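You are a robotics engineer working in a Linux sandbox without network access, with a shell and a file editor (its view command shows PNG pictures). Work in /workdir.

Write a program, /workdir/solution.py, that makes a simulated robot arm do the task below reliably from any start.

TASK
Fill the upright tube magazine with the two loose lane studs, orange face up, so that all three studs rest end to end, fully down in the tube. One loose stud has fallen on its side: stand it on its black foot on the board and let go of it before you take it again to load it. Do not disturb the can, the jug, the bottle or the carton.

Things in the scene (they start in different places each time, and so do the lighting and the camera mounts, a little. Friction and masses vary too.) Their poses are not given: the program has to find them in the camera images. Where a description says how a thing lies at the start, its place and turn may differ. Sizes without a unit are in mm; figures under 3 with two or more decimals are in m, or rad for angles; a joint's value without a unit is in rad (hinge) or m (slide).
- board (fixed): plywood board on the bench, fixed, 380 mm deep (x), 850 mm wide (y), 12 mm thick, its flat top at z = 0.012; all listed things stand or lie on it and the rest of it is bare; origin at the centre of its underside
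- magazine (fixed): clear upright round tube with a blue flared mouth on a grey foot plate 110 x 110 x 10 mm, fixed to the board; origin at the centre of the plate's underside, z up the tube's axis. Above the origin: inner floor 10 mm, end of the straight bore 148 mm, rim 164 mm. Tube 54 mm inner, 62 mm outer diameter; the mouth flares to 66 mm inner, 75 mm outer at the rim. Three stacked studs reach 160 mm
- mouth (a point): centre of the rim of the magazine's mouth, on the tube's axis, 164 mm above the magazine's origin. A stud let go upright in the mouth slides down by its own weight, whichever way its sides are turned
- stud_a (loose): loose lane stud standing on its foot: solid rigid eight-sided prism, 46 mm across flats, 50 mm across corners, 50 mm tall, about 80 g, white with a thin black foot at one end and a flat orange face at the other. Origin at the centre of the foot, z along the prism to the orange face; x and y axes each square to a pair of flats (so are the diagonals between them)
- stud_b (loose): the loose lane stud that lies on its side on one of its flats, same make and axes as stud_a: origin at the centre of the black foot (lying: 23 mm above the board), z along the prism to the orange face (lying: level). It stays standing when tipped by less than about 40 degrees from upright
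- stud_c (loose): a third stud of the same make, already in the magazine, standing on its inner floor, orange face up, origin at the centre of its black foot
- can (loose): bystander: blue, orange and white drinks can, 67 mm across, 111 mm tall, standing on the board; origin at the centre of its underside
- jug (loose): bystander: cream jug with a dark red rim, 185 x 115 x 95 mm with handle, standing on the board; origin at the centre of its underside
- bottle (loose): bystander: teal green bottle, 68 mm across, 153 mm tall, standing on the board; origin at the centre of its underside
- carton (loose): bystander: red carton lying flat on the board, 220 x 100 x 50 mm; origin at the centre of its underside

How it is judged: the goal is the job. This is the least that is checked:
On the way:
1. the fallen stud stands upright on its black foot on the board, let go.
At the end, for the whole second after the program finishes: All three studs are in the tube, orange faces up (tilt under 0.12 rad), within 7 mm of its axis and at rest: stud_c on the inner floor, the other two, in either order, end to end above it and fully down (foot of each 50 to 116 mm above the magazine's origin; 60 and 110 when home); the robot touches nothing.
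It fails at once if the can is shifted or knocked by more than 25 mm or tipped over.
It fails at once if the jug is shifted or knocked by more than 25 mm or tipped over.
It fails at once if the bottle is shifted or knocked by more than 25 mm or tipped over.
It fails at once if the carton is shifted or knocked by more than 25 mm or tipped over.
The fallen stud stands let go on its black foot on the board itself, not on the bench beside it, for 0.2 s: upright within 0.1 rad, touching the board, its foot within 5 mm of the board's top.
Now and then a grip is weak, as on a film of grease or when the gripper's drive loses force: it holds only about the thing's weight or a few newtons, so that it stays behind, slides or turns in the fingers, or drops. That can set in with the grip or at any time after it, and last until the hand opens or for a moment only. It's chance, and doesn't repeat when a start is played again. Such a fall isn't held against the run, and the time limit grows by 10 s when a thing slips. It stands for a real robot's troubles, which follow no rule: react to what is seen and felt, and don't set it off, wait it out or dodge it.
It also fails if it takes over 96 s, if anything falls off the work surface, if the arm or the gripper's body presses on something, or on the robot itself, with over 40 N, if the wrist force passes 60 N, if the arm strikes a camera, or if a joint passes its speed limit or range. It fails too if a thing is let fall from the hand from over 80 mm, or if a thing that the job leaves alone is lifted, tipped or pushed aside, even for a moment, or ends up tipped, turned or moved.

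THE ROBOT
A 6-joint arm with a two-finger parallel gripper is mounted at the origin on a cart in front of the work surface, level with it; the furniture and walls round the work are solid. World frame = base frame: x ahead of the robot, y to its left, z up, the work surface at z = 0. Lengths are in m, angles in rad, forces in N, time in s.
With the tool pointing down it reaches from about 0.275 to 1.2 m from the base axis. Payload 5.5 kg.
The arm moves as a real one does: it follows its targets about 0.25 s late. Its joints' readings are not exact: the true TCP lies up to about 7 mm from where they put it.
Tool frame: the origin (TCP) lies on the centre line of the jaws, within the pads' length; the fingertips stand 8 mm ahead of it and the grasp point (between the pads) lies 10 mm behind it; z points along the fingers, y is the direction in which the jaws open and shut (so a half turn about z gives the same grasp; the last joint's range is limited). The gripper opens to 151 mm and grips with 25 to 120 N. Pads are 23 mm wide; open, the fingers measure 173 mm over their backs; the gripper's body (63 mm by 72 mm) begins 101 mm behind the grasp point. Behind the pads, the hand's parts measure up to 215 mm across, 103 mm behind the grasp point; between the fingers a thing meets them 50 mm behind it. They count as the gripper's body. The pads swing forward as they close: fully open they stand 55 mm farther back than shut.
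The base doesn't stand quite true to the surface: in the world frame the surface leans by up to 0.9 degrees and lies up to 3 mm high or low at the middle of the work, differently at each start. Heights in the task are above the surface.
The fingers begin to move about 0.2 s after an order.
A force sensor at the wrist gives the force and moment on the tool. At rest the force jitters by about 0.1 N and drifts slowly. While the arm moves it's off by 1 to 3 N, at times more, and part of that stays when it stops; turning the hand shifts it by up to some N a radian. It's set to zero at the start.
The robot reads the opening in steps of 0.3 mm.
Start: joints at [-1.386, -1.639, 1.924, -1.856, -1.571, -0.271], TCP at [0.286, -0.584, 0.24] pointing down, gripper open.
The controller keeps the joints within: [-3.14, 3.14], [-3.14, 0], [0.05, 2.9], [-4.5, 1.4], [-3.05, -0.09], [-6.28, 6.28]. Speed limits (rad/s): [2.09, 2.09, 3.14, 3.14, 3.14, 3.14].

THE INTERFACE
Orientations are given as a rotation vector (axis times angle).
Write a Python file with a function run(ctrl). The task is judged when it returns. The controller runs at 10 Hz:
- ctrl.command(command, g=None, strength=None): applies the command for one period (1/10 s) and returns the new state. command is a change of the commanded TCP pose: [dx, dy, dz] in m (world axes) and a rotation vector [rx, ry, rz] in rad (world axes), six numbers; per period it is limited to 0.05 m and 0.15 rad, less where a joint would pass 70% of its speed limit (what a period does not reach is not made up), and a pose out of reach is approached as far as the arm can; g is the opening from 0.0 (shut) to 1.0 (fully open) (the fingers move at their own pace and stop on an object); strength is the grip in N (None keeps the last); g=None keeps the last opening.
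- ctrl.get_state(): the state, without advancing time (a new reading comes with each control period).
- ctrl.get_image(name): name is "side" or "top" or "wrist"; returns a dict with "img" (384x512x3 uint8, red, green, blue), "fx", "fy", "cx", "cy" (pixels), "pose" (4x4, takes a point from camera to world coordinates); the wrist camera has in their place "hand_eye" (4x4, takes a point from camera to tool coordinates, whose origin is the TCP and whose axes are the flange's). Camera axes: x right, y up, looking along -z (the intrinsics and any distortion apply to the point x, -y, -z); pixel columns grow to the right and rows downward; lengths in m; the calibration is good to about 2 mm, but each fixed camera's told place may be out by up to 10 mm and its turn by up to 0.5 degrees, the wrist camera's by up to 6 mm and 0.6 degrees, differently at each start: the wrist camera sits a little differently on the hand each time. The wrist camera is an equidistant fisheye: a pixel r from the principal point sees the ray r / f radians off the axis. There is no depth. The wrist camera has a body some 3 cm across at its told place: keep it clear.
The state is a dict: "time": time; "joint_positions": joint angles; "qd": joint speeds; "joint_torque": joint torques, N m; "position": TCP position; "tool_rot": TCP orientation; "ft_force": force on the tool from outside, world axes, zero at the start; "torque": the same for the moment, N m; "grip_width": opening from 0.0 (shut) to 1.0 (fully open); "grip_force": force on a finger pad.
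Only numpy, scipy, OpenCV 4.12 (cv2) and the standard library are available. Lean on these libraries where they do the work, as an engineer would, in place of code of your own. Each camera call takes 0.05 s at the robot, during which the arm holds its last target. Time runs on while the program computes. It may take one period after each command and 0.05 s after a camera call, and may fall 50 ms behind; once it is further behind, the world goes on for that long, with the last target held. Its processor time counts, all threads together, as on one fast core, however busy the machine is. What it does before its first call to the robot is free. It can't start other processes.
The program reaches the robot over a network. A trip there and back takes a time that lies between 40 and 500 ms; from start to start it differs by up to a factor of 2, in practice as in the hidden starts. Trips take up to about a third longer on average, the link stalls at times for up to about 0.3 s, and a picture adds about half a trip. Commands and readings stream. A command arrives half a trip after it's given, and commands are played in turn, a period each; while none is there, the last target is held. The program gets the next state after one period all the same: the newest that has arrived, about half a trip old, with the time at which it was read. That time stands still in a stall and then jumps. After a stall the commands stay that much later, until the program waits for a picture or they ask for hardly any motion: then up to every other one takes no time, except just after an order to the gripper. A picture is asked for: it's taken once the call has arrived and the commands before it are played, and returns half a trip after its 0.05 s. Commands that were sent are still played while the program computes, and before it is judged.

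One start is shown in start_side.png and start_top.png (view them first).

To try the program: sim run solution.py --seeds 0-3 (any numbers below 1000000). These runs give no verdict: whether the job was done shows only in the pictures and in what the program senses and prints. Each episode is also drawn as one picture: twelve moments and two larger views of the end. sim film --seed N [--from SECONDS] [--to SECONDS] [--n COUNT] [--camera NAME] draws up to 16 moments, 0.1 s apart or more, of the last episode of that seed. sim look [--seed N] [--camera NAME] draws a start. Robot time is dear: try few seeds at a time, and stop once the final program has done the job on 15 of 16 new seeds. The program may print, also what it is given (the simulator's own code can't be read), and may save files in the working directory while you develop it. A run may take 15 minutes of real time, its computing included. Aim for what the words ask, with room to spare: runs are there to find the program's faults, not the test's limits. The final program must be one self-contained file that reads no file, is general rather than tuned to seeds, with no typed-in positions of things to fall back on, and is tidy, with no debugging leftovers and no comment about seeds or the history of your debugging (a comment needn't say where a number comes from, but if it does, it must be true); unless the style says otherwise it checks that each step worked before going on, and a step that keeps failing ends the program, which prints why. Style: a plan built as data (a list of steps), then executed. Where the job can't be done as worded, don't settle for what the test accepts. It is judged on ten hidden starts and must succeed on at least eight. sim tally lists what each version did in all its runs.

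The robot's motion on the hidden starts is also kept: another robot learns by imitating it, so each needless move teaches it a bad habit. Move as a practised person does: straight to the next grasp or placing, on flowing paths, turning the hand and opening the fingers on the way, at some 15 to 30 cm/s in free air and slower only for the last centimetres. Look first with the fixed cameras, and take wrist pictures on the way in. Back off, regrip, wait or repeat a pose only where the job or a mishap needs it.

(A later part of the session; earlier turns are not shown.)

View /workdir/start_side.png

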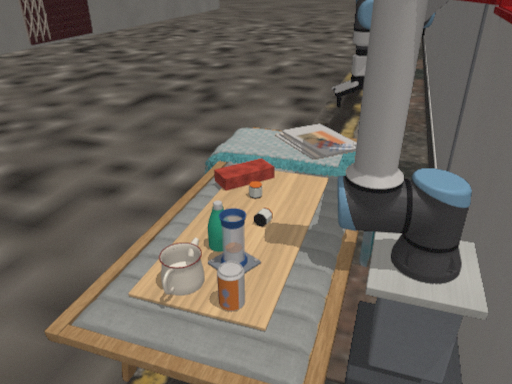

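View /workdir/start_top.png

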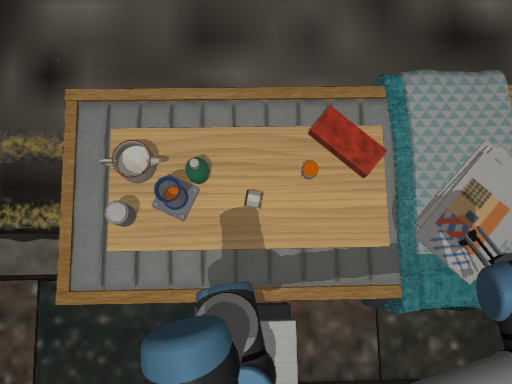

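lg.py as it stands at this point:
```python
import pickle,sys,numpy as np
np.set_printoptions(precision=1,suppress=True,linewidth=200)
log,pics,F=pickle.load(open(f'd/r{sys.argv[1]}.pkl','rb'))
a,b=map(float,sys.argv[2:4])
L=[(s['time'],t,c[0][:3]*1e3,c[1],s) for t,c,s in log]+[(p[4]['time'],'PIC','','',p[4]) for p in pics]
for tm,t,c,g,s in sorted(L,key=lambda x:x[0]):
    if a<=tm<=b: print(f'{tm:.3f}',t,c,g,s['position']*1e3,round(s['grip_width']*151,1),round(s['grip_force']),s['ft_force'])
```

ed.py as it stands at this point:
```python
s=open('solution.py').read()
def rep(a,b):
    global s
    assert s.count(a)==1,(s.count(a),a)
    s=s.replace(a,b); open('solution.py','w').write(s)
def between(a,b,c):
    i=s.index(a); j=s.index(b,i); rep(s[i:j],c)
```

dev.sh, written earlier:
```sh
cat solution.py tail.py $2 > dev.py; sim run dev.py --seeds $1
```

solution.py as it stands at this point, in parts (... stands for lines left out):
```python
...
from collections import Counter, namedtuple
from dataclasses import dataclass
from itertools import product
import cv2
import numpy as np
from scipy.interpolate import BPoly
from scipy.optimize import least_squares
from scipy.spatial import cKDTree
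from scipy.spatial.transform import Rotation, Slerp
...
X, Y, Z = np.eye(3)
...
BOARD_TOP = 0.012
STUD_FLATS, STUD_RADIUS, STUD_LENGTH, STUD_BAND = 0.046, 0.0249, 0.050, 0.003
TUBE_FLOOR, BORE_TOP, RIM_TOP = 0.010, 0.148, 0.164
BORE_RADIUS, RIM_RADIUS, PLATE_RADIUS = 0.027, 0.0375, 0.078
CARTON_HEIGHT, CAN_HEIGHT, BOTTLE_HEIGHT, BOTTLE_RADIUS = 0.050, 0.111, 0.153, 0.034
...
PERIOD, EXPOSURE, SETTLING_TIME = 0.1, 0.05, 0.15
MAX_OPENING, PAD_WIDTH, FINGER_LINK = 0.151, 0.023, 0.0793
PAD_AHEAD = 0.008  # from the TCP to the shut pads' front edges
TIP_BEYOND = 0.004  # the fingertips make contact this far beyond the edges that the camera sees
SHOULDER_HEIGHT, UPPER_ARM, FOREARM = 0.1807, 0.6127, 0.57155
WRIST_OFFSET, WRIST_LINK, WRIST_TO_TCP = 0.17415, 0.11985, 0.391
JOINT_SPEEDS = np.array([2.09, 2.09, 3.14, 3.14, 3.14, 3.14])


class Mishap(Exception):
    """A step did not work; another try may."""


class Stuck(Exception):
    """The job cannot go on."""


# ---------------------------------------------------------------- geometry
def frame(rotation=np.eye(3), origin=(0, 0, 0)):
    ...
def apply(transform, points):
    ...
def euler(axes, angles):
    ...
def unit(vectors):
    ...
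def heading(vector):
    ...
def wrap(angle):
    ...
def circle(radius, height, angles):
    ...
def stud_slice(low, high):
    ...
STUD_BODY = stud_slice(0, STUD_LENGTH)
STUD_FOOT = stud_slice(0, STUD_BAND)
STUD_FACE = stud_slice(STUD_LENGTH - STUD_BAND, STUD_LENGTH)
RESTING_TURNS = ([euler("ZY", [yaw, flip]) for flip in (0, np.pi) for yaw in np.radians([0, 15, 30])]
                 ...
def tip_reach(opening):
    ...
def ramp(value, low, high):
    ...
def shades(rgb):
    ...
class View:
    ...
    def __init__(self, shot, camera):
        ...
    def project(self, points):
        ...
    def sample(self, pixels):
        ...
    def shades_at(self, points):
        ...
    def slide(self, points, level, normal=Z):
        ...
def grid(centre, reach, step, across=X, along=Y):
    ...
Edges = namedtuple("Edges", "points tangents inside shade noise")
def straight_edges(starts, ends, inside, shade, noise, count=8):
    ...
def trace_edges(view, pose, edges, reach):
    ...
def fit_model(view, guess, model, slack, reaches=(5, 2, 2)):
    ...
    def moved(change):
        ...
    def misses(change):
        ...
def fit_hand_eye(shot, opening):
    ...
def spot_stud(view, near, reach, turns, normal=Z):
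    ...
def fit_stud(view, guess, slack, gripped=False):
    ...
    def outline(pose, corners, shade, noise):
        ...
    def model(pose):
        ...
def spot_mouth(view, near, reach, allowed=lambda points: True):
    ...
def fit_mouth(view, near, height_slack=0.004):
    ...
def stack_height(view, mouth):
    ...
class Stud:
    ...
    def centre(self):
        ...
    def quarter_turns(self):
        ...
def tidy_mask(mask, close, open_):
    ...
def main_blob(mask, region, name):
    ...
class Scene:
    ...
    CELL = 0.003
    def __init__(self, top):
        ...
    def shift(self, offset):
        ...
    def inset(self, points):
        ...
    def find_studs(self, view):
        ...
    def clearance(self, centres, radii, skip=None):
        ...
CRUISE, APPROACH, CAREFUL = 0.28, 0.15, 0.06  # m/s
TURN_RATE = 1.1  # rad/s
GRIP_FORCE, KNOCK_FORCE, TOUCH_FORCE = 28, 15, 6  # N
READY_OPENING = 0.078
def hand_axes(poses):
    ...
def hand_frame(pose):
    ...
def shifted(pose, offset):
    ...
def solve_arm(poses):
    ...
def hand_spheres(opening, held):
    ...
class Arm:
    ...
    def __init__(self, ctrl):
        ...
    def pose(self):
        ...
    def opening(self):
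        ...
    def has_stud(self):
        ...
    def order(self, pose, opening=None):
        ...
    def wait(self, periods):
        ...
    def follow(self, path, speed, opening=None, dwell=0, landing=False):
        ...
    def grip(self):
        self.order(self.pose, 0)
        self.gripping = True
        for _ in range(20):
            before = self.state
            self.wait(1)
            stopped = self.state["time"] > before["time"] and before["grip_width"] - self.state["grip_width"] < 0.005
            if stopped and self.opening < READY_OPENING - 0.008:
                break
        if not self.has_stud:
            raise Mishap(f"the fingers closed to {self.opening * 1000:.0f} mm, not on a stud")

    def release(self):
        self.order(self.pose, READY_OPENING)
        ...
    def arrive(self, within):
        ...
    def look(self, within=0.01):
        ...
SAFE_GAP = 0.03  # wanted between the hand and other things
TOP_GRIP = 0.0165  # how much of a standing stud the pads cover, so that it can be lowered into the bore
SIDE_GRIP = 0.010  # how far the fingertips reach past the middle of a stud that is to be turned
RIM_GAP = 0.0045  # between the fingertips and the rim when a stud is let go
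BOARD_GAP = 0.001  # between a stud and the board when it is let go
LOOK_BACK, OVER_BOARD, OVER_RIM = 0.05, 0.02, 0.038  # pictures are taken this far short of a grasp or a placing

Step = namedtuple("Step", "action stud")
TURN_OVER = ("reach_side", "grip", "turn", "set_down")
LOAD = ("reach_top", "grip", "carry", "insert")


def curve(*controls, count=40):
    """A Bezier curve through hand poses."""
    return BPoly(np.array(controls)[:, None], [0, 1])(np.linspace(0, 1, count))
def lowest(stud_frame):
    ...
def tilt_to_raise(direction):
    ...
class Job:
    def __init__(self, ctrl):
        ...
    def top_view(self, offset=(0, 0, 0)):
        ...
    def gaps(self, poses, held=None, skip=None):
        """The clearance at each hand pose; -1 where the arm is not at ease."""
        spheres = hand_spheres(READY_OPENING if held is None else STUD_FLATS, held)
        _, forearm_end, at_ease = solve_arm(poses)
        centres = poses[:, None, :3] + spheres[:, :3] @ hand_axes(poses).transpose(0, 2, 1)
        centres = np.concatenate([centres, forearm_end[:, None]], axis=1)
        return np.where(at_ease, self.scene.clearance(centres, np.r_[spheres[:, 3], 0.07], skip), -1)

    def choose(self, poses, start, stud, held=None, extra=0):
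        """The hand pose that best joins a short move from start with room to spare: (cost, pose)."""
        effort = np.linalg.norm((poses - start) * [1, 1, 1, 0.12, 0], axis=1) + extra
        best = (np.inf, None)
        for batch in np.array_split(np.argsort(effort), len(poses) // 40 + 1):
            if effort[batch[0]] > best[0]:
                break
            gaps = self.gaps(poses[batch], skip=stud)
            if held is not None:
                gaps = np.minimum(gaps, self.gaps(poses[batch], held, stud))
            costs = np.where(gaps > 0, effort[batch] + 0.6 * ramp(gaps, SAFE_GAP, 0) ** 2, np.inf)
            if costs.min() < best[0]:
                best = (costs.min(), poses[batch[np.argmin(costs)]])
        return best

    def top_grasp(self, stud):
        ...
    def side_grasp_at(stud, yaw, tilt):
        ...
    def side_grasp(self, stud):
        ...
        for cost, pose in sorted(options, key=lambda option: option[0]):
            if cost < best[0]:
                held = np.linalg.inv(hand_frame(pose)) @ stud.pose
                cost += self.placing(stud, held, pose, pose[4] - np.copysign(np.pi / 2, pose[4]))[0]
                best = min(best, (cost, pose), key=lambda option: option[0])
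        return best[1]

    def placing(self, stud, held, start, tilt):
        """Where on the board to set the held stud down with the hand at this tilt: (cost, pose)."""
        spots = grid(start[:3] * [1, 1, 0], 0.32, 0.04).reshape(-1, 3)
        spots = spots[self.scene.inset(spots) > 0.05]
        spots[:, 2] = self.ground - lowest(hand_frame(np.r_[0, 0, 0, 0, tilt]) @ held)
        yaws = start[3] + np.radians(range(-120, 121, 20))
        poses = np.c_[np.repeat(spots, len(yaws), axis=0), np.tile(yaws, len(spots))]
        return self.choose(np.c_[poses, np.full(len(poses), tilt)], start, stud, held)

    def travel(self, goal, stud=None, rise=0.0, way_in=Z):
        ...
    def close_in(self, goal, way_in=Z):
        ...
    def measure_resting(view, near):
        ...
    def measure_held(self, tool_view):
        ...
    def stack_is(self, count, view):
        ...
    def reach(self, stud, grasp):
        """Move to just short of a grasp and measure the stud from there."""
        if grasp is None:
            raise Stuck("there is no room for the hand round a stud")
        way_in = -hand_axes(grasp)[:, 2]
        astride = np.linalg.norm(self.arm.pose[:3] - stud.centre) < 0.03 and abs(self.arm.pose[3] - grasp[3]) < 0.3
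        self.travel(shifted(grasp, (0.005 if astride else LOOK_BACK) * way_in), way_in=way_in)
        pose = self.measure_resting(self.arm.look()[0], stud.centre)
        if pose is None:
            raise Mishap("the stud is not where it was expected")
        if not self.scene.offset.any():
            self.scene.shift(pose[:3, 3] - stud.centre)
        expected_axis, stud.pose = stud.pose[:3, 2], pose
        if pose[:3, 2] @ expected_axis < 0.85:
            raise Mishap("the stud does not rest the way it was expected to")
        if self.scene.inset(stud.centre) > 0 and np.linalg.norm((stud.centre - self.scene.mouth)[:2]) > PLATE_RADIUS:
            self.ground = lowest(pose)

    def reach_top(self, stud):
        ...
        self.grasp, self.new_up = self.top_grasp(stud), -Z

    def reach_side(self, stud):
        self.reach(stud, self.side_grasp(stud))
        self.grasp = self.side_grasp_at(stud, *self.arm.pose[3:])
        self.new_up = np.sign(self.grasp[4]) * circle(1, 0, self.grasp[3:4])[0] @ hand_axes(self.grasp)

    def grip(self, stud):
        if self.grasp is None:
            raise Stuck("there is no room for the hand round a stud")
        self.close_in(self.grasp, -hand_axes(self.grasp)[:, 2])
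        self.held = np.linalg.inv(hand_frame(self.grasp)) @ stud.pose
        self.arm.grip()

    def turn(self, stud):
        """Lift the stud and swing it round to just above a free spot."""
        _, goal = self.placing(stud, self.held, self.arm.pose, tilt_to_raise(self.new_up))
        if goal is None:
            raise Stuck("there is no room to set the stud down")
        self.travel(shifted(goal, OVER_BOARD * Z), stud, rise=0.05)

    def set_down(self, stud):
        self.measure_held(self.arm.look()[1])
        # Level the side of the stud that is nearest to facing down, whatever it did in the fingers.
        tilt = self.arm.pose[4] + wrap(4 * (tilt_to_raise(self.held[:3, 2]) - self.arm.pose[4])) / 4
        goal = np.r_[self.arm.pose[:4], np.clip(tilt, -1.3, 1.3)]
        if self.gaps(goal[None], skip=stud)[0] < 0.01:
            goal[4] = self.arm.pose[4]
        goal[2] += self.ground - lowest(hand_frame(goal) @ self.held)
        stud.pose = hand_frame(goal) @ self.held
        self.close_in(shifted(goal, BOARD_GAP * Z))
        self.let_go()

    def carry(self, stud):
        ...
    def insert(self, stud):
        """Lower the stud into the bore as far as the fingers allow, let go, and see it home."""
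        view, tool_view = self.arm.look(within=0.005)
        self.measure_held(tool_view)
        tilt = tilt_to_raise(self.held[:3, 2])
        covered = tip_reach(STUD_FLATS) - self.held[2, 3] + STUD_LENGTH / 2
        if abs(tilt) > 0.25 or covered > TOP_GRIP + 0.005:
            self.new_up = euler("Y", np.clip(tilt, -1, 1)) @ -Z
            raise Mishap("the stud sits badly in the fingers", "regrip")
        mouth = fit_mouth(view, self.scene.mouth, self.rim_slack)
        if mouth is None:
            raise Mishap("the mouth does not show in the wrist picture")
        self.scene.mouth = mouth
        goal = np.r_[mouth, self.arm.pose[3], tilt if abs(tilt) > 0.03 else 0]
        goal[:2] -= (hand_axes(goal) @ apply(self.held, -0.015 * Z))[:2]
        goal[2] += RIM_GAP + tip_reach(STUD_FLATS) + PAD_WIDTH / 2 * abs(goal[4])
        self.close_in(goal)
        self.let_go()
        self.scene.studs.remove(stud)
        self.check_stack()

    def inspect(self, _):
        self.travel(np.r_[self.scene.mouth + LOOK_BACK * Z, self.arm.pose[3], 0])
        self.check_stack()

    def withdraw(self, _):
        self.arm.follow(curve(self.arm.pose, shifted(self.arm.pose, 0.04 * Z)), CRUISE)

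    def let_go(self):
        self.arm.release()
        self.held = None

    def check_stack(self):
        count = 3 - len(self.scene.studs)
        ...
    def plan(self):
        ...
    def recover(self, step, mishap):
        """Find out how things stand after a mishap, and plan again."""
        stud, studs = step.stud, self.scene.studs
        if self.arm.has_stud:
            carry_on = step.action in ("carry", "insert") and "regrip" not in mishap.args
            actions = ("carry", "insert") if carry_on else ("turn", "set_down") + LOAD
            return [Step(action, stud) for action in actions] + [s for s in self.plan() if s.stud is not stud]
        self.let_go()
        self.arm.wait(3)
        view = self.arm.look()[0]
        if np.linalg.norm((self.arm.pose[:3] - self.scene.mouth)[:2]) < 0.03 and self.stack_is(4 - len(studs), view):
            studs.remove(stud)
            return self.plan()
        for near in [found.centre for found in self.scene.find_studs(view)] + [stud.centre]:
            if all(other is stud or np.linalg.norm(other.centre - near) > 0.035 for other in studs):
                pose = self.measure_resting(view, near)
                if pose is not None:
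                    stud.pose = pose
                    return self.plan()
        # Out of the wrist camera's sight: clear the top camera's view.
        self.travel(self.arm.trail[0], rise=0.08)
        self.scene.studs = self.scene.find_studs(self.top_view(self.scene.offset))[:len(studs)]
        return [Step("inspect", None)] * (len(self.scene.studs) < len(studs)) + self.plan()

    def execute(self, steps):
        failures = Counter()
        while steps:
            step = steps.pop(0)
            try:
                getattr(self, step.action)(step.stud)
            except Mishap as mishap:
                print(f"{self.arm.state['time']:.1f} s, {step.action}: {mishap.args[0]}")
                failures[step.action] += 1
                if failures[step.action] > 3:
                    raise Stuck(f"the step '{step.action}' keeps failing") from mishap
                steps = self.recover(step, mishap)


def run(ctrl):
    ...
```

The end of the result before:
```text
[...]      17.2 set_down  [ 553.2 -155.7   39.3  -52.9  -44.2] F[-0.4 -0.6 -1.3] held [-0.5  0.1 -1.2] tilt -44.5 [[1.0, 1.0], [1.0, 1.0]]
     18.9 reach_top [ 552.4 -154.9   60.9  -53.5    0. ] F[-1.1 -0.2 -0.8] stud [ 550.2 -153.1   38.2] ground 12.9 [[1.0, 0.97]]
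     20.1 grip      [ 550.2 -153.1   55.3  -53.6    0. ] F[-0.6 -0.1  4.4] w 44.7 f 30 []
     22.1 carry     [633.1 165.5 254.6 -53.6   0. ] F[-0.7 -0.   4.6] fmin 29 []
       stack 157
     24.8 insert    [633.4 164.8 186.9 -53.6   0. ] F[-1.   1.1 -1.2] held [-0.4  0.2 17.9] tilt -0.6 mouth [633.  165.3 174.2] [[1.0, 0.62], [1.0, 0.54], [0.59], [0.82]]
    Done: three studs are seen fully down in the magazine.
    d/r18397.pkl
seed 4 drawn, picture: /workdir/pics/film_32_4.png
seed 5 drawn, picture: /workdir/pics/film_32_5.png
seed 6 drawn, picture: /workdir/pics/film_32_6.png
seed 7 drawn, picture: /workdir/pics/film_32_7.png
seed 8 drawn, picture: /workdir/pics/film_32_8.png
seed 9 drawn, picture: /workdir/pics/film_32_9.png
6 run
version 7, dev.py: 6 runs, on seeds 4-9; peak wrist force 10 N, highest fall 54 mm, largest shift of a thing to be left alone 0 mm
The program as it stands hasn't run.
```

```bash
cd /workdir; cat > inj.tpl <<'E'
_cmd=Tap.command
def cmd(s,c,g,f):
    if s.tag=='@T' or hasattr(s,'k'):
        s.k=getattr(s,'k',0)+1
        if s.k==@K: g=.34
        if s.k==@K+3: g=0
    return _cmd(s,c,g,f)
Tap.command=cmd
E
cat > inj.sh <<'E'
sed "s/@T/$2/;s/@K/$3/" inj.tpl > inj.py; bash dev.sh $1 inj.py | cut -c1-170
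E
bash inj.sh 10 carry 1; bash inj.sh 11 carry 9; bash inj.sh 12 turn 9; bash inj.sh 13 carry 13
```

```text
seed 10: ran (31.8 s, 0.84 s of it while the program computed)
  peaks (forces smoothed over 0.04 s; joint_speed as a share of its limit): {'wrist_N': 9.06, 'joint_speed': 0.53}
  printed:
      3.6 reach_top [426.1 -82.8 102.1 -75.    0. ] F[-1.4 -1.8  1. ] stud [428.4 -88.4  39.3] ground 14.2 [[1.0, 0.97]]
      5.1 grip      [428.4 -88.4  56.4 -70.2   0. ] F[-5.5  1.1 12.7] w 45.0 f 30 []
      6.0 carry     [481.1 -17.4 183.8 -70.2   0. ] F[-3.   1.3  8.6] fmin 0 []
    6.0 s, carry: the stud slipped out of the fingers
      9.0 reach_top [427.8 -87.9 105.2 -70.9   0. ] F[-2.1 -0.2  1.1] stud [428.3 -88.   39.2] ground 14.0 [[1.0, 0.99]]
     10.5 grip      [428.3 -88.   56.3 -70.8   0. ] F[-5.2  3.5 27.8] w 45.0 f 30 []
     12.3 carry     [603.3 147.1 260.7 -70.8   0. ] F[-2.8  1.6  8.5] fmin 29 []
       stack 103
     15.0 insert    [604.7 150.8 190.8 -70.8   0. ] F[-0.3 -0.4 -1.4] held [-0.1  0.2 17.2] tilt -0.6 mouth [604.3 150.3 179.1] [[1.0, 0.5], [1.0, 0.5], [0.58], [0.88]]
     17.4 reach_side[ 618.7 -170.9   73.7  -24.    45. ] F[-0.   0.2  3.5] stud [ 585.3 -155.7   37.7] ground 14.5 [[1.0, 0.88]]
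     19.0 grip      [ 584.4 -155.3   36.7  -23.9   45. ] F[ 3.8 -0.9 18.6] w 45.3 f 29 []
     21.0 turn      [ 584.4 -155.3   58.7  -43.9  -45. ] F[ 0.1 -0.7  4.7] fmin 29 []
     22.5 set_down  [ 584.4 -155.3   39.9  -43.9  -44.2] F[ 0.5 -0.9 -0.9] held [ 0.1  0.6 -0.6] tilt -43.5 [[1.0, 0.98], [1.0, 0.81]]
     24.1 reach_top [ 583.5 -155.2   61.8  -43.7    0. ] F[ 1.3 -0.2  0.6] stud [ 580.2 -152.2   38.5] ground 13.3 [[1.0, 0.9]]
     25.2 grip      [ 580.2 -152.2   55.6  -44.4    0. ] F[-5.5  2.8 27.7] w 44.7 f 30 []
     27.1 carry     [604.3 150.3 259.3 -44.4   0. ] F[-0.7  0.4  4.7] fmin 30 []
       stack 159
     29.8 insert    [604.1 149.9 190.8 -44.4   0. ] F[0.9 1.9 0.6] held [ 0.   0.1 17.5] tilt -0.1 mouth [603.8 149.9 179. ] [[0.98, 0.56], [0.98, 0.54], [0.62], [0.87]]
    Done: three studs are seen fully down in the magazine.
    d/r48496.pkl
seed 10 drawn, picture: /workdir/pics/film_33_10.png
1 run
seed 11: ran (9.14 s, 0.4 s of it while the program computed)
  peaks (forces smoothed over 0.04 s; joint_speed as a share of its limit): {'wrist_N': 9.76, 'joint_speed': 0.25}
  printed:
      3.2 reach_top [ 456.2 -138.6  102.1  -75.     0. ] F[ 1.1 -2.5  1.3] stud [ 468.3 -139.5   33.9] ground 8.7 [[1.0, 0.96]]
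      4.8 grip      [ 468.3 -139.5   51.   -66.3    0. ] F[-5.5  1.2 15.1] w 45.0 f 30 []
      6.5 carry     [508.2 150.6 246.2 -66.3   0. ] F[-2.3  1.6  9.7] fmin 0 []
    6.5 s, carry: the stud slipped out of the fingers
      7.7 reach_side[508.2 150.6 246.2 -66.3   0. ] F[-0.2 -0.2  0.4] stud [572.9  11.5  32.3] ground 8.7 []
    Stopped: there is no room for the hand round a stud.
    d/r76471.pkl
seed 11 drawn, picture: /workdir/pics/film_34_11.png
1 run
seed 12: ran (33.66 s, 0.67 s of it while the program computed)
  peaks (forces smoothed over 0.04 s; joint_speed as a share of its limit): {'wrist_N': 17.67, 'joint_speed': 0.38}
  printed:
      4.2 reach_top [602.6  53.3 102.1 -15.    0. ] F[2.3 0.1 1.3] stud [603.   45.4  39.4] ground 14.0 [[1.0, 0.97]]
      5.8 grip      [603.   45.4  56.5 -21.9   0. ] F[-9.3 -1.2 33.2] w 45.0 f 30 []
      7.3 carry     [503.1 133.5 260.9 -21.9   0. ] F[-2.6  0.5  7.7] fmin 29 []
       stack 115
      9.8 insert    [501.5 136.6 187.6 -21.9   0. ] F[-0.3  1.1 -1.4] held [-0.1  0.1 17.9] tilt 0.7 mouth [502.  135.9 175.9] [[1.0, 0.08], [1.0, 0.08], [0.57], [0.86]]
     12.5 reach_side[ 397.  -293.1   73.8  -96.    45. ] F[-1.8  2.5 -1.4] stud [ 401.4 -260.4   38.3] ground 14.7 [[1.0, 0.86]]
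     14.0 grip      [ 401.5 -259.4   37.3  -99.9   45. ] F[-4.1 -3.4 21.7] w 45.3 f 28 []
     15.7 turn      [ 438.  -259.4   64.6  -99.9  -36.9] F[-4.   3.1 15.8] fmin 0 []
    15.7 s, turn: the stud slipped out of the fingers
     19.4 reach_side[ 413.3 -329.3   68.6 -112.3   45. ] F[ 0.3 -0.3  2.3] stud [ 426.3 -293.9   39.1] ground 15.4 [[1.0, 0.88]]
     20.9 grip      [ 426.7 -293.    38.1 -112.8   45. ] F[-5.1 -2.5 21.6] w 45.3 f 28 []
     22.8 turn      [ 426.7 -293.    59.9 -112.8  -45. ] F[-3.4  0.1  8.6] fmin 28 []
     24.2 set_down  [ 426.7 -293.    41.  -112.8  -44.2] F[ 0.   0.9 -1.6] held [-0.1  0.1 -1. ] tilt -44.5 [[1.0, 1.0], [1.0, 1.0]]
     25.8 reach_top [ 426.8 -292.4   62.6 -112.5    0. ] F[-1.   1.7  0.1] stud [ 426.2 -290.2   39.8] ground 14.4 [[1.0, 0.99]]
     26.8 grip      [ 426.2 -290.2   56.9 -111.8    0. ] F[-6.9  6.6 18.4] w 45.0 f 30 []
     29.0 carry     [ 502.   135.9  256.4 -111.8    0. ] F[-1.7  1.3  7.6] fmin 29 []
       stack 159
     31.7 insert    [ 503.8  137.   187.6 -111.8    0. ] F[-0.2  0.3 -2.2] held [ 0.4 -0.  17.1] tilt 0.9 mouth [503.7 137.  176.4] [[1.0, 0.42], [1.0, 0.42], [0.59], [0.
    Done: three studs are seen fully down in the magazine.
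    d/r54000.pkl
seed 12 drawn, picture: /workdir/pics/film_35_12.png
1 run
seed 13: ran (44.1 s, 0.57 s of it while the program computed)
  peaks (forces smoothed over 0.04 s; joint_speed as a share of its limit): {'wrist_N': 11.59, 'joint_speed': 0.43}
  printed:
      3.8 reach_top [571.7  17.  102.1 -60.    0. ] F[-2.5  0.1  2. ] stud [564.1   9.9  37.6] ground 12.4 [[1.0, 0.97]]
      5.3 grip      [564.1   9.9  54.7 -52.5   0. ] F[-1.3  0.7  7.5] w 45.0 f 30 []
      6.8 carry     [553.6 209.9 258.9 -52.5   0. ] F[-1.8  0.7  8.5] fmin 0 []
      7.4 insert    [553.6 209.9 258.9 -52.5   0. ] F[0.7 0.5 0.1] held [ 0.9 -0.1 14. ] tilt 3.1 mouth [553.6 209.9 178.6] [[0.02, 0.04], [0.19, 0.23]]
    7.4 s, insert: the stud does not show between the fingers
       stack 54
     11.2 reach_side[ 661.1  142.4   72.7 -128.5  -45. ] F[ 1.2  0.8 -2.6] stud [638.2 116.2  36.3] ground 13.2 [[1.0, 1.0]]
     12.7 grip      [ 637.6  115.4   35.4 -128.5  -45. ] F[0.7 2.  4.3] w 45.3 f 29 []
     14.6 turn      [ 597.6   75.4   57.3 -128.5   45. ] F[0.6 2.3 4.5] fmin 29 []
     16.0 set_down  [ 597.6   75.4   38.2 -128.5   44.7] F[-0.2 -0.2 -1.8] held [-0.6  0.5 -0.8] tilt 44.7 [[0.94, 0.69], [0.94, 0.69]]
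     17.6 reach_top [ 597.1   75.6   60.3 -128.6    0. ] F[ 2.1 -0.5  1.6] stud [595.3  73.8  38.5] ground 13.3 [[1.0, 0.97]]
     18.6 grip      [ 595.3   73.8   55.5 -128.5    0. ] F[0.4 0.5 4.4] w 44.7 f 30 []
     19.3 carry     [ 591.8   85.   155.1 -128.5    0. ] F[1.  0.4 3.2] fmin 0 []
    19.3 s, carry: the stud slipped out of the fingers
     21.5 reach_top [ 593.9   74.1  105.3 -127.6    0. ] F[ 1.4  1.4 -0.8] stud [594.1  74.1  39.4] ground 14.2 [[1.0, 0.96]]
     23.1 grip      [ 594.1   74.1   56.5 -128.3    0. ] F[-5.2  2.1 15.9] w 44.7 f 30 []
     24.6 carry     [ 553.4  210.4  257.3 -128.3    0. ] F[-2.   0.9 11.3] fmin 29 []
       stack 102
     27.4 insert    [ 554.8  211.2  189.5 -128.3    0. ] F[ 0.6  2.2 -0.3] held [ 0.1  0.2 18.1] tilt 1.0 mouth [555.  211.4 177.9] [[0.96, 0.29], [0.96, 0.29], [0.6], [0
     29.9 reach_side[ 470.2 -250.3   72.   -96.    45. ] F[ 1.6  2.5 -0.8] stud [ 474.3 -213.9   35.9] ground 12.0 [[1.0, 0.79]]
     31.4 grip      [ 474.4 -212.9   34.9  -94.4   45. ] F[-0.8 -0.9  6.8] w 45.3 f 28 []
     33.3 turn      [ 474.4 -212.9   56.7  -94.4  -45. ] F[-1.  -1.1  7.4] fmin 28 []
     34.7 set_down  [ 474.4 -212.9   38.8  -94.4  -42.9] F[ 0.3  0.5 -2.3] held [-0.9  0.8 -0.2] tilt -42.6 [[1.0, 1.0], [1.0, 1.0]]
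     36.3 reach_top [ 473.7 -211.9   59.5  -94.     0. ] F[ 0.7  1.6 -0.3] stud [ 473.5 -208.9   37.7] ground 12.4 [[1.0, 0.94]]
     37.3 grip      [ 473.5 -208.9   54.8  -94.6    0. ] F[-0.2  0.4  4.5] w 45.0 f 30 []
     39.4 carry     [555.  211.4 258.2 -94.6   0. ] F[-0.3  0.5  4.8] fmin 29 []
       stack 160
     42.1 insert    [554.1 210.8 189.7 -94.6   0. ] F[ 0.4  1.7 -1.2] held [ 0.1  0.3 17.2] tilt 0.8 mouth [554.3 211.5 177.7] [[1.0, 0.5], [1.0, 0.5], [0.61], [0.88]]
    Done: three studs are seen fully down in the magazine.
    d/r32922.pkl
seed 13 drawn, picture: /workdir/pics/film_36_13.png
1 run
```

View /workdir/pics/film_34_11.png

```bash
cd /workdir; python3 lg.py 32922 18.3 20.5; python3 lg.py 54000 14.8 16.3
```

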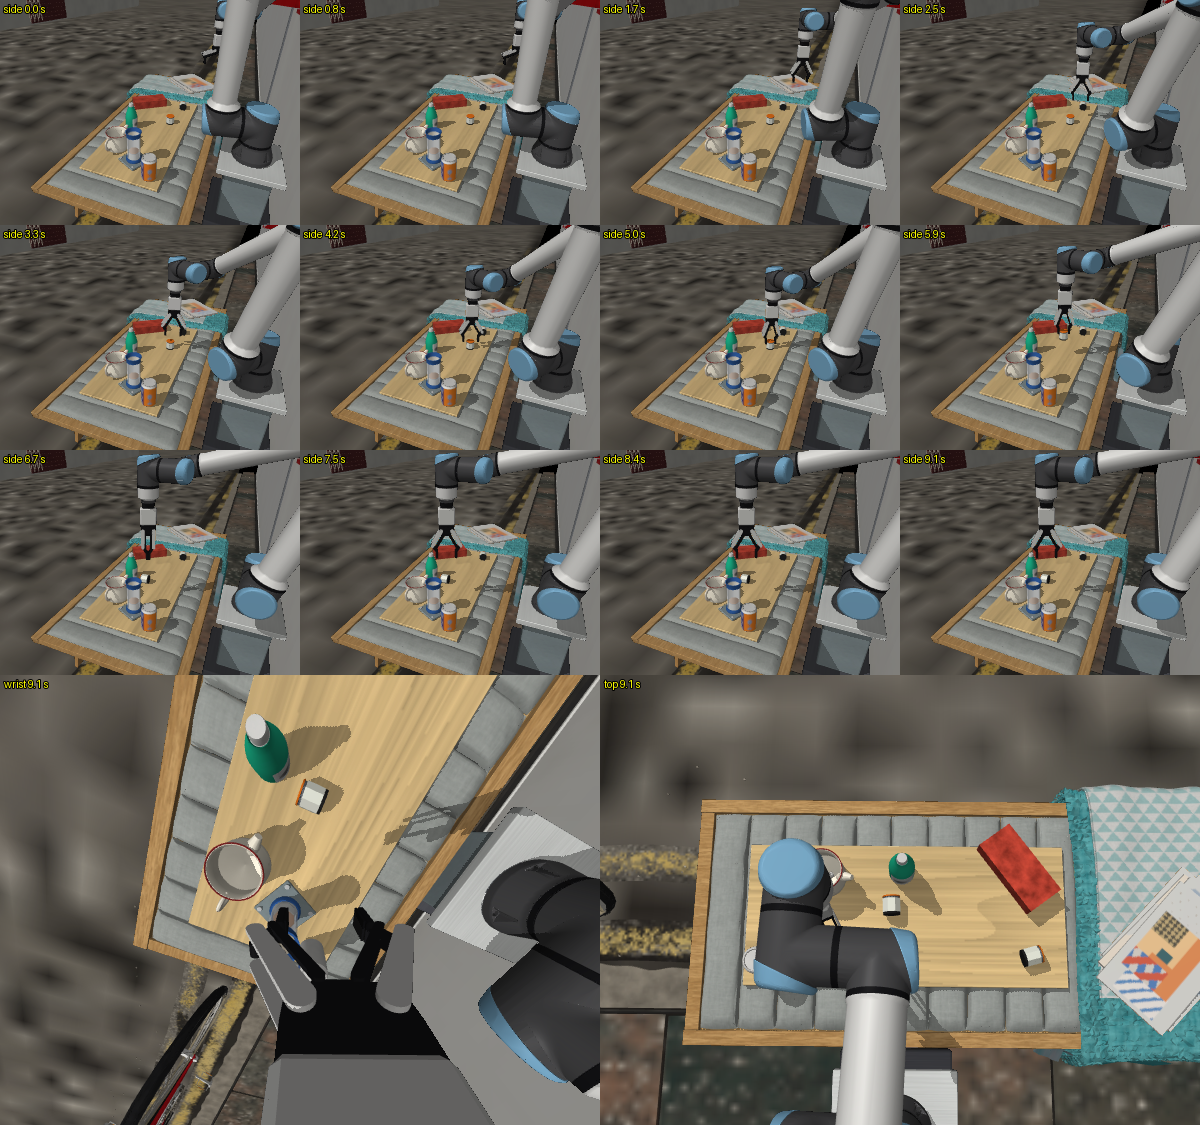

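```text
18.308 grip [0. 0. 0.] None [595.3  73.9  55.9] 72.9 0 [ 0.3  0.4 -0.1]
18.408 grip [0. 0. 0.] None [595.3  73.9  55.7] 57.0 0 [0.5 0.6 0.1]
18.508 grip [0. 0. 0.] None [595.6  73.8  55.9] 44.7 29 [1.5 0.2 0.2]
18.608 grip [0. 0. 0.] None [595.6  73.8  55.9] 44.7 30 [0.4 0.5 4.4]
18.708 carry [-0.   0.1  3.4] None [595.6  73.8  55.8] 44.7 30 [1.  0.4 3.2]
18.808 carry [-0.1  0.2 10.3] None [595.2  73.9  56. ] 45.8 6 [ 0.6  0.2 -0.5]
18.908 carry [-0.2  0.8 17.1] None [595.   73.9  58.2] 45.8 5 [ 0.7 -0.  -1. ]
19.008 carry [-0.7  2.4 23.9] None [595.   74.1  64.6] 45.8 4 [ 0.9 -0.3 -1.7]
19.108 carry [-1.4  4.4 25.6] None [595.   74.7  76.3] 38.3 0 [ 0.8  0.8 -0.8]
19.208 carry [-0.7  2.2 12.8] None [594.9  76.2  93.5] 12.6 0 [1.2 0.5 0.7]
19.308 carry [-0.3  1.1  6.4] None [594.6  78.7 113.3] 0.0 0 [0.8 0.2 3.2]
19.408 carry [0. 0. 0.] 0.5165562913907285 [594.   81.1 130.3] 0.0 0 [0.5 2.  1.1]
19.508 carry [0. 0. 0.] None [593.3  82.9 142.1] 0.0 0 [0.3 0.5 1. ]
19.608 carry [0. 0. 0.] None [592.7  84.  148.7] 5.0 0 [1.  0.6 0.9]
19.708 carry [0. 0. 0.] None [592.3  84.5 152. ] 21.0 0 [0.6 0.1 0.5]
19.808 carry [0. 0. 0.] None [592.   84.8 153.6] 37.2 0 [0.6 0.2 0.2]
19.908 carry [0. 0. 0.] None [591.9  84.9 154.4] 53.1 0 [0.3 0.4 0.3]
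20.008 carry [0. 0. 0.] None [591.9  85.  154.7] 69.0 0 [0.7 0.4 0.5]
20.108 carry [0. 0. 0.] None [591.8  85.  154.9] 77.9 0 [0.6 0.3 0.1]
20.208 carry [0. 0. 0.] None [591.8  85.  155. ] 77.9 0 [0.6 0.2 0.2]
20.308 carry [0. 0. 0.] None [591.8  85.  155. ] 77.9 0 [0.6 0.3 0.1]
20.450 PIC   [591.8  85.  155. ] 77.9 0 [0.6 0.2 0.1]
14.817 turn [2.7 0.  0.9] None [ 408.2 -258.8   60.6] 45.3 29 [-0.2 -0.7  0.3]
14.925 turn [2.7 0.  0.5] 0.34 [ 410.6 -258.5   62.9] 45.3 29 [-1.2 -0.2  0.4]
15.025 turn [2.7 0.  0.1] None [ 412.9 -258.5   64.2] 45.3 29 [-0.1 -1.2 -1.9]
15.125 turn [ 2.7  0.  -0.2] None [ 415.4 -258.6   64.9] 46.7 0 [-1.9  0.9  0.2]
15.225 turn [ 2.7  0.  -0.5] 0 [ 417.8 -258.8   65.2] 51.4 0 [-0.3  0.3 -0.3]
15.325 turn [ 2.7  0.  -0.8] None [ 420.4 -259.1   65.1] 51.4 0 [-0.1  0.2 -0.1]
15.425 turn [ 2.7  0.  -1.1] None [ 422.9 -259.5   64.7] 49.7 0 [-0.1  1.1 -1.2]
15.525 turn [ 2.7  0.  -1.5] None [ 425.6 -260.    64. ] 34.4 1 [-1.1  0.7  2.4]
15.625 turn [ 1.3  0.  -0.7] None [ 428.6 -261.2   63.9] 22.3 24 [-3.9  2.3 15. ]
15.725 turn [ 0.7  0.  -0.4] None [ 431.3 -261.7   63.3] 21.5 24 [-4.   3.1 15.8]
15.825 turn [0. 0. 0.] 0.5165562913907285 [ 433.6 -261.3   63.1] 20.1 23 [-5.3  2.6 11.7]
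15.925 turn [0. 0. 0.] None [ 435.4 -260.6   63.3] 18.4 22 [-2.7  2.3  5.5]
16.017 turn [0. 0. 0.] None [ 436.5 -259.9   63.6] 18.2 16 [-1.3  1.5  2.7]
16.125 turn [0. 0. 0.] None [ 437.2 -259.5   64. ] 34.6 0 [-0.8  0.1  0.3]
16.225 turn [0. 0. 0.] None [ 437.6 -259.4   64.3] 50.6 0 [-0.5  0.4  0.8]
```

```bash
cd /workdir; python3 - <<'E'
from ed import *
rep('''    """A step did not work; another try may."""
''','''    """A step did not work; another try may, after the actions in remedy."""

    def __init__(self, reason, remedy=()):
        super().__init__(reason)
        self.remedy = remedy
''')
rep('TURN_OVER = (','MOVE_CLEAR = ("reach_cramped", "grip", "put_aside")\nTURN_OVER = (')
rep('''    def choose(self, poses, start, stud, held=None, extra=0):
        """The hand pose that best joins a short move from start with room to spare: (cost, pose)."""''','''    def choose(self, poses, start, stud, held=None, extra=0, other_tilts=()):
        """The hand pose that best joins a short move from start with room to spare: (cost, pose).

        The hand must also have room there at the other tilts.  The pose is None if none will do.
        """''')
rep('''            costs = np.where(''','''            for tilt in other_tilts:
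                gaps = np.minimum(gaps, self.gaps(np.c_[poses[batch, :4], np.full(len(batch), tilt)], skip=stud))
            costs = np.where(''')
rep('''    def placing(self, stud, held, start, tilt):''','''    def any_grasp(self, stud):
        """Whichever grasp has most room, on a pair of flats or on the two ends."""
        lying = stud.quarter_turns == 1
        yaws = heading(stud.pose[:3, 2 if lying else 0]) + np.arange(-8, 9, 2 if lying else 1) * np.pi / 4
        poses = np.array([np.r_[stud.centre + 0.002 * Z, yaw, tilt]
                          for yaw, tilt in product(yaws, np.radians(range(-40, 41, 20)))])
        return self.choose(poses, self.arm.pose, stud, extra=0.05 * np.abs(poses[:, 4] - self.arm.pose[4]))[1]

    def placing(self, stud, held, start, tilt, other_tilts=()):''')
rep('np.full(len(poses), tilt)], start, stud, held)','np.full(len(poses), tilt)], start, stud, held, other_tilts=other_tilts)')
rep('''        if grasp is None:
            raise Stuck("there is no room for the hand round a stud")''','''        if grasp is None:
            raise Mishap("there is no room for the hand round the stud", MOVE_CLEAR)''')
rep('''            raise Stuck("there is no room for the hand round a stud")
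''','''            raise Mishap("there is no room for the hand round the stud", MOVE_CLEAR)
''')
rep('''    def grip(self, stud):''','''    def reach_cramped(self, stud):
        self.reach(stud, self.any_grasp(stud))
        self.grasp, self.new_up = self.any_grasp(stud), Z @ hand_axes(self.arm.pose)

    def grip(self, stud):''')
between('    def turn(self, stud):','    def set_down','''    def turn(self, stud, other_tilts=()):
        """Lift the stud and swing it round to just above a free spot."""
        _, goal = self.placing(stud, self.held, self.arm.pose, tilt_to_raise(self.new_up), other_tilts)
        if goal is None:
            raise Stuck("there is no room to set the stud down")
        self.travel(shifted(goal, OVER_BOARD * Z), stud, rise=0.05)

    def put_aside(self, stud):
        """Put the stud, the same way up, where the hand can lean to either side."""
        self.turn(stud, other_tilts=(-np.pi / 4, np.pi / 4))
        self.lower(stud, self.arm.pose)

''')
between('        goal[2] += self.ground - lowest','    def carry','''        self.lower(stud, goal)

''')
rep('''    def let_go(self):''','''    def lower(self, stud, above):
        goal = shifted(above, (self.ground - lowest(hand_frame(above) @ self.held)) * Z)
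        stud.pose = hand_frame(goal) @ self.held
        self.close_in(shifted(goal, BOARD_GAP * Z))
        self.let_go()

    def let_go(self):''')
rep('fingers", "regrip")','fingers", ("turn", "set_down"))')
between('        if self.arm.has_stud:\n            carry_on','        self.let_go()','''        if mishap.remedy:
            actions = mishap.remedy + TURN_OVER * stud.quarter_turns + LOAD
        elif self.arm.has_stud and step.action in ("carry", "insert"):
            actions = ("carry", "insert")
        elif self.arm.has_stud and step.action in ("turn", "set_down", "put_aside"):
            actions = ("put_aside",) + LOAD
        else:
            return self.find_again(stud) + self.plan()
        return [Step(action, stud) for action in actions] + [later for later in self.plan() if later.stud is not stud]

    def find_again(self, stud):
        """Open the hand and put a lost stud back on the map.  Returns any step still needed for that."""
        studs = self.scene.studs
''')
rep('stud, studs = step.stud, self.scene.studs','stud = step.stud')
rep('studs.remove(stud)\n            return self.plan()','studs.remove(stud)\n            return []')
rep('= pose\n                    return self.plan()','= pose\n                    return []')
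rep('return [Step("inspect", None)] * (len(self.scene.studs) < len(studs)) + self.plan()','return [Step("inspect", None)] if len(self.scene.studs) < len(studs) else []')
rep('{mishap.args[0]}','{mishap}')
rep('''                if failures[step.action] > 3:''','''                if step.stud is None:
                    raise Stuck(f"the step '{step.action}' failed") from mishap
                if failures[step.action] > 3:''')
rep('''not on a stud")
''','''not on a stud")
        if self.state["grip_force"] < GRIP_FORCE / 2:
            raise Mishap("the grip is weak")
''')
rep("rise=0.08)\n","rise=0.08)\n")
E
bash inj.sh 11 carry 9; sim look --seed 100 --camera top;  sim look --seed 100 --camera wrist; python3 -c "
import cv2,glob
for f in glob.glob('pics/look*'): print(f,cv2.imread(f).shape)"
```

```text
seed 11: stopped at 11.49 s: the program stopped with an error, or used up its computing time (11.49 s, 0.47 s of it while the program computed)
  peaks (forces smoothed over 0.04 s; joint_speed as a share of its limit): {'wrist_N': 9.75, 'joint_speed': 0.43}
  printed:
    Traceback (most recent call last):
      File "/workdir/dev.py", line 1004, in run
        try: _run(TAP)
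             ~~~~^^^^^
      File "/workdir/dev.py", line 962, in run
        job.execute(job.plan())
        ~~~~~~~~~~~^^^^^^^^^^^^
      File "/workdir/dev.py", line 948, in execute
        getattr(self, step.action)(step.stud)
        ~~~~~~~~~~~~~~~~~~~~~~~~~~^^^^^^^^^^^
      File "/workdir/dev.py", line 838, in put_aside
        self.turn(stud, other_tilts=(-np.pi / 4, np.pi / 4))
        ~~~~~~~~~^^^^^^^^^^^^^^^^^^^^^^^^^^^^^^^^^^^^^^^^^^^
    TypeError: _wrap.<locals>.g() got an unexpected keyword argument 'other_tilts'
      3.2 reach_top [ 456.2 -138.6  102.1  -75.     0. ] F[ 0.4 -2.6 -1. ] stud [ 468.3 -139.5   34. ] ground 8.7 [[1.0, 0.95]]
      4.8 grip      [ 468.3 -139.5   51.1  -66.4    0. ] F[-5.2  1.9 14.7] w 45.0 f 30 []
      6.5 carry     [508.2 150.6 246.2 -66.4   0. ] F[-2.5  1.7  9.6] fmin 0 []
    6.5 s, carry: the stud slipped out of the fingers
      7.7 reach_side[508.2 150.6 246.2 -66.4   0. ] F[-0.2 -0.2  0.4] stud [571.3  18.6  31.8] ground 8.7 []
    7.7 s, reach_side: there is no room for the hand round the stud
     11.5 grip      [573.3  16.9  35.4   0.  -20. ] F[-0.3 -0.1  8.4] w 45.0 f 30 []
    d/r76471.pkl
seed 11 drawn, picture: /workdir/pics/film_37_11.png
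1 run
picture: /workdir/pics/look_2.png
picture: /workdir/pics/look_3.png
pics/look_3.png (384, 512, 3)
pics/look_1.png (384, 512, 3)
pics/look_2.png (384, 512, 3)
```

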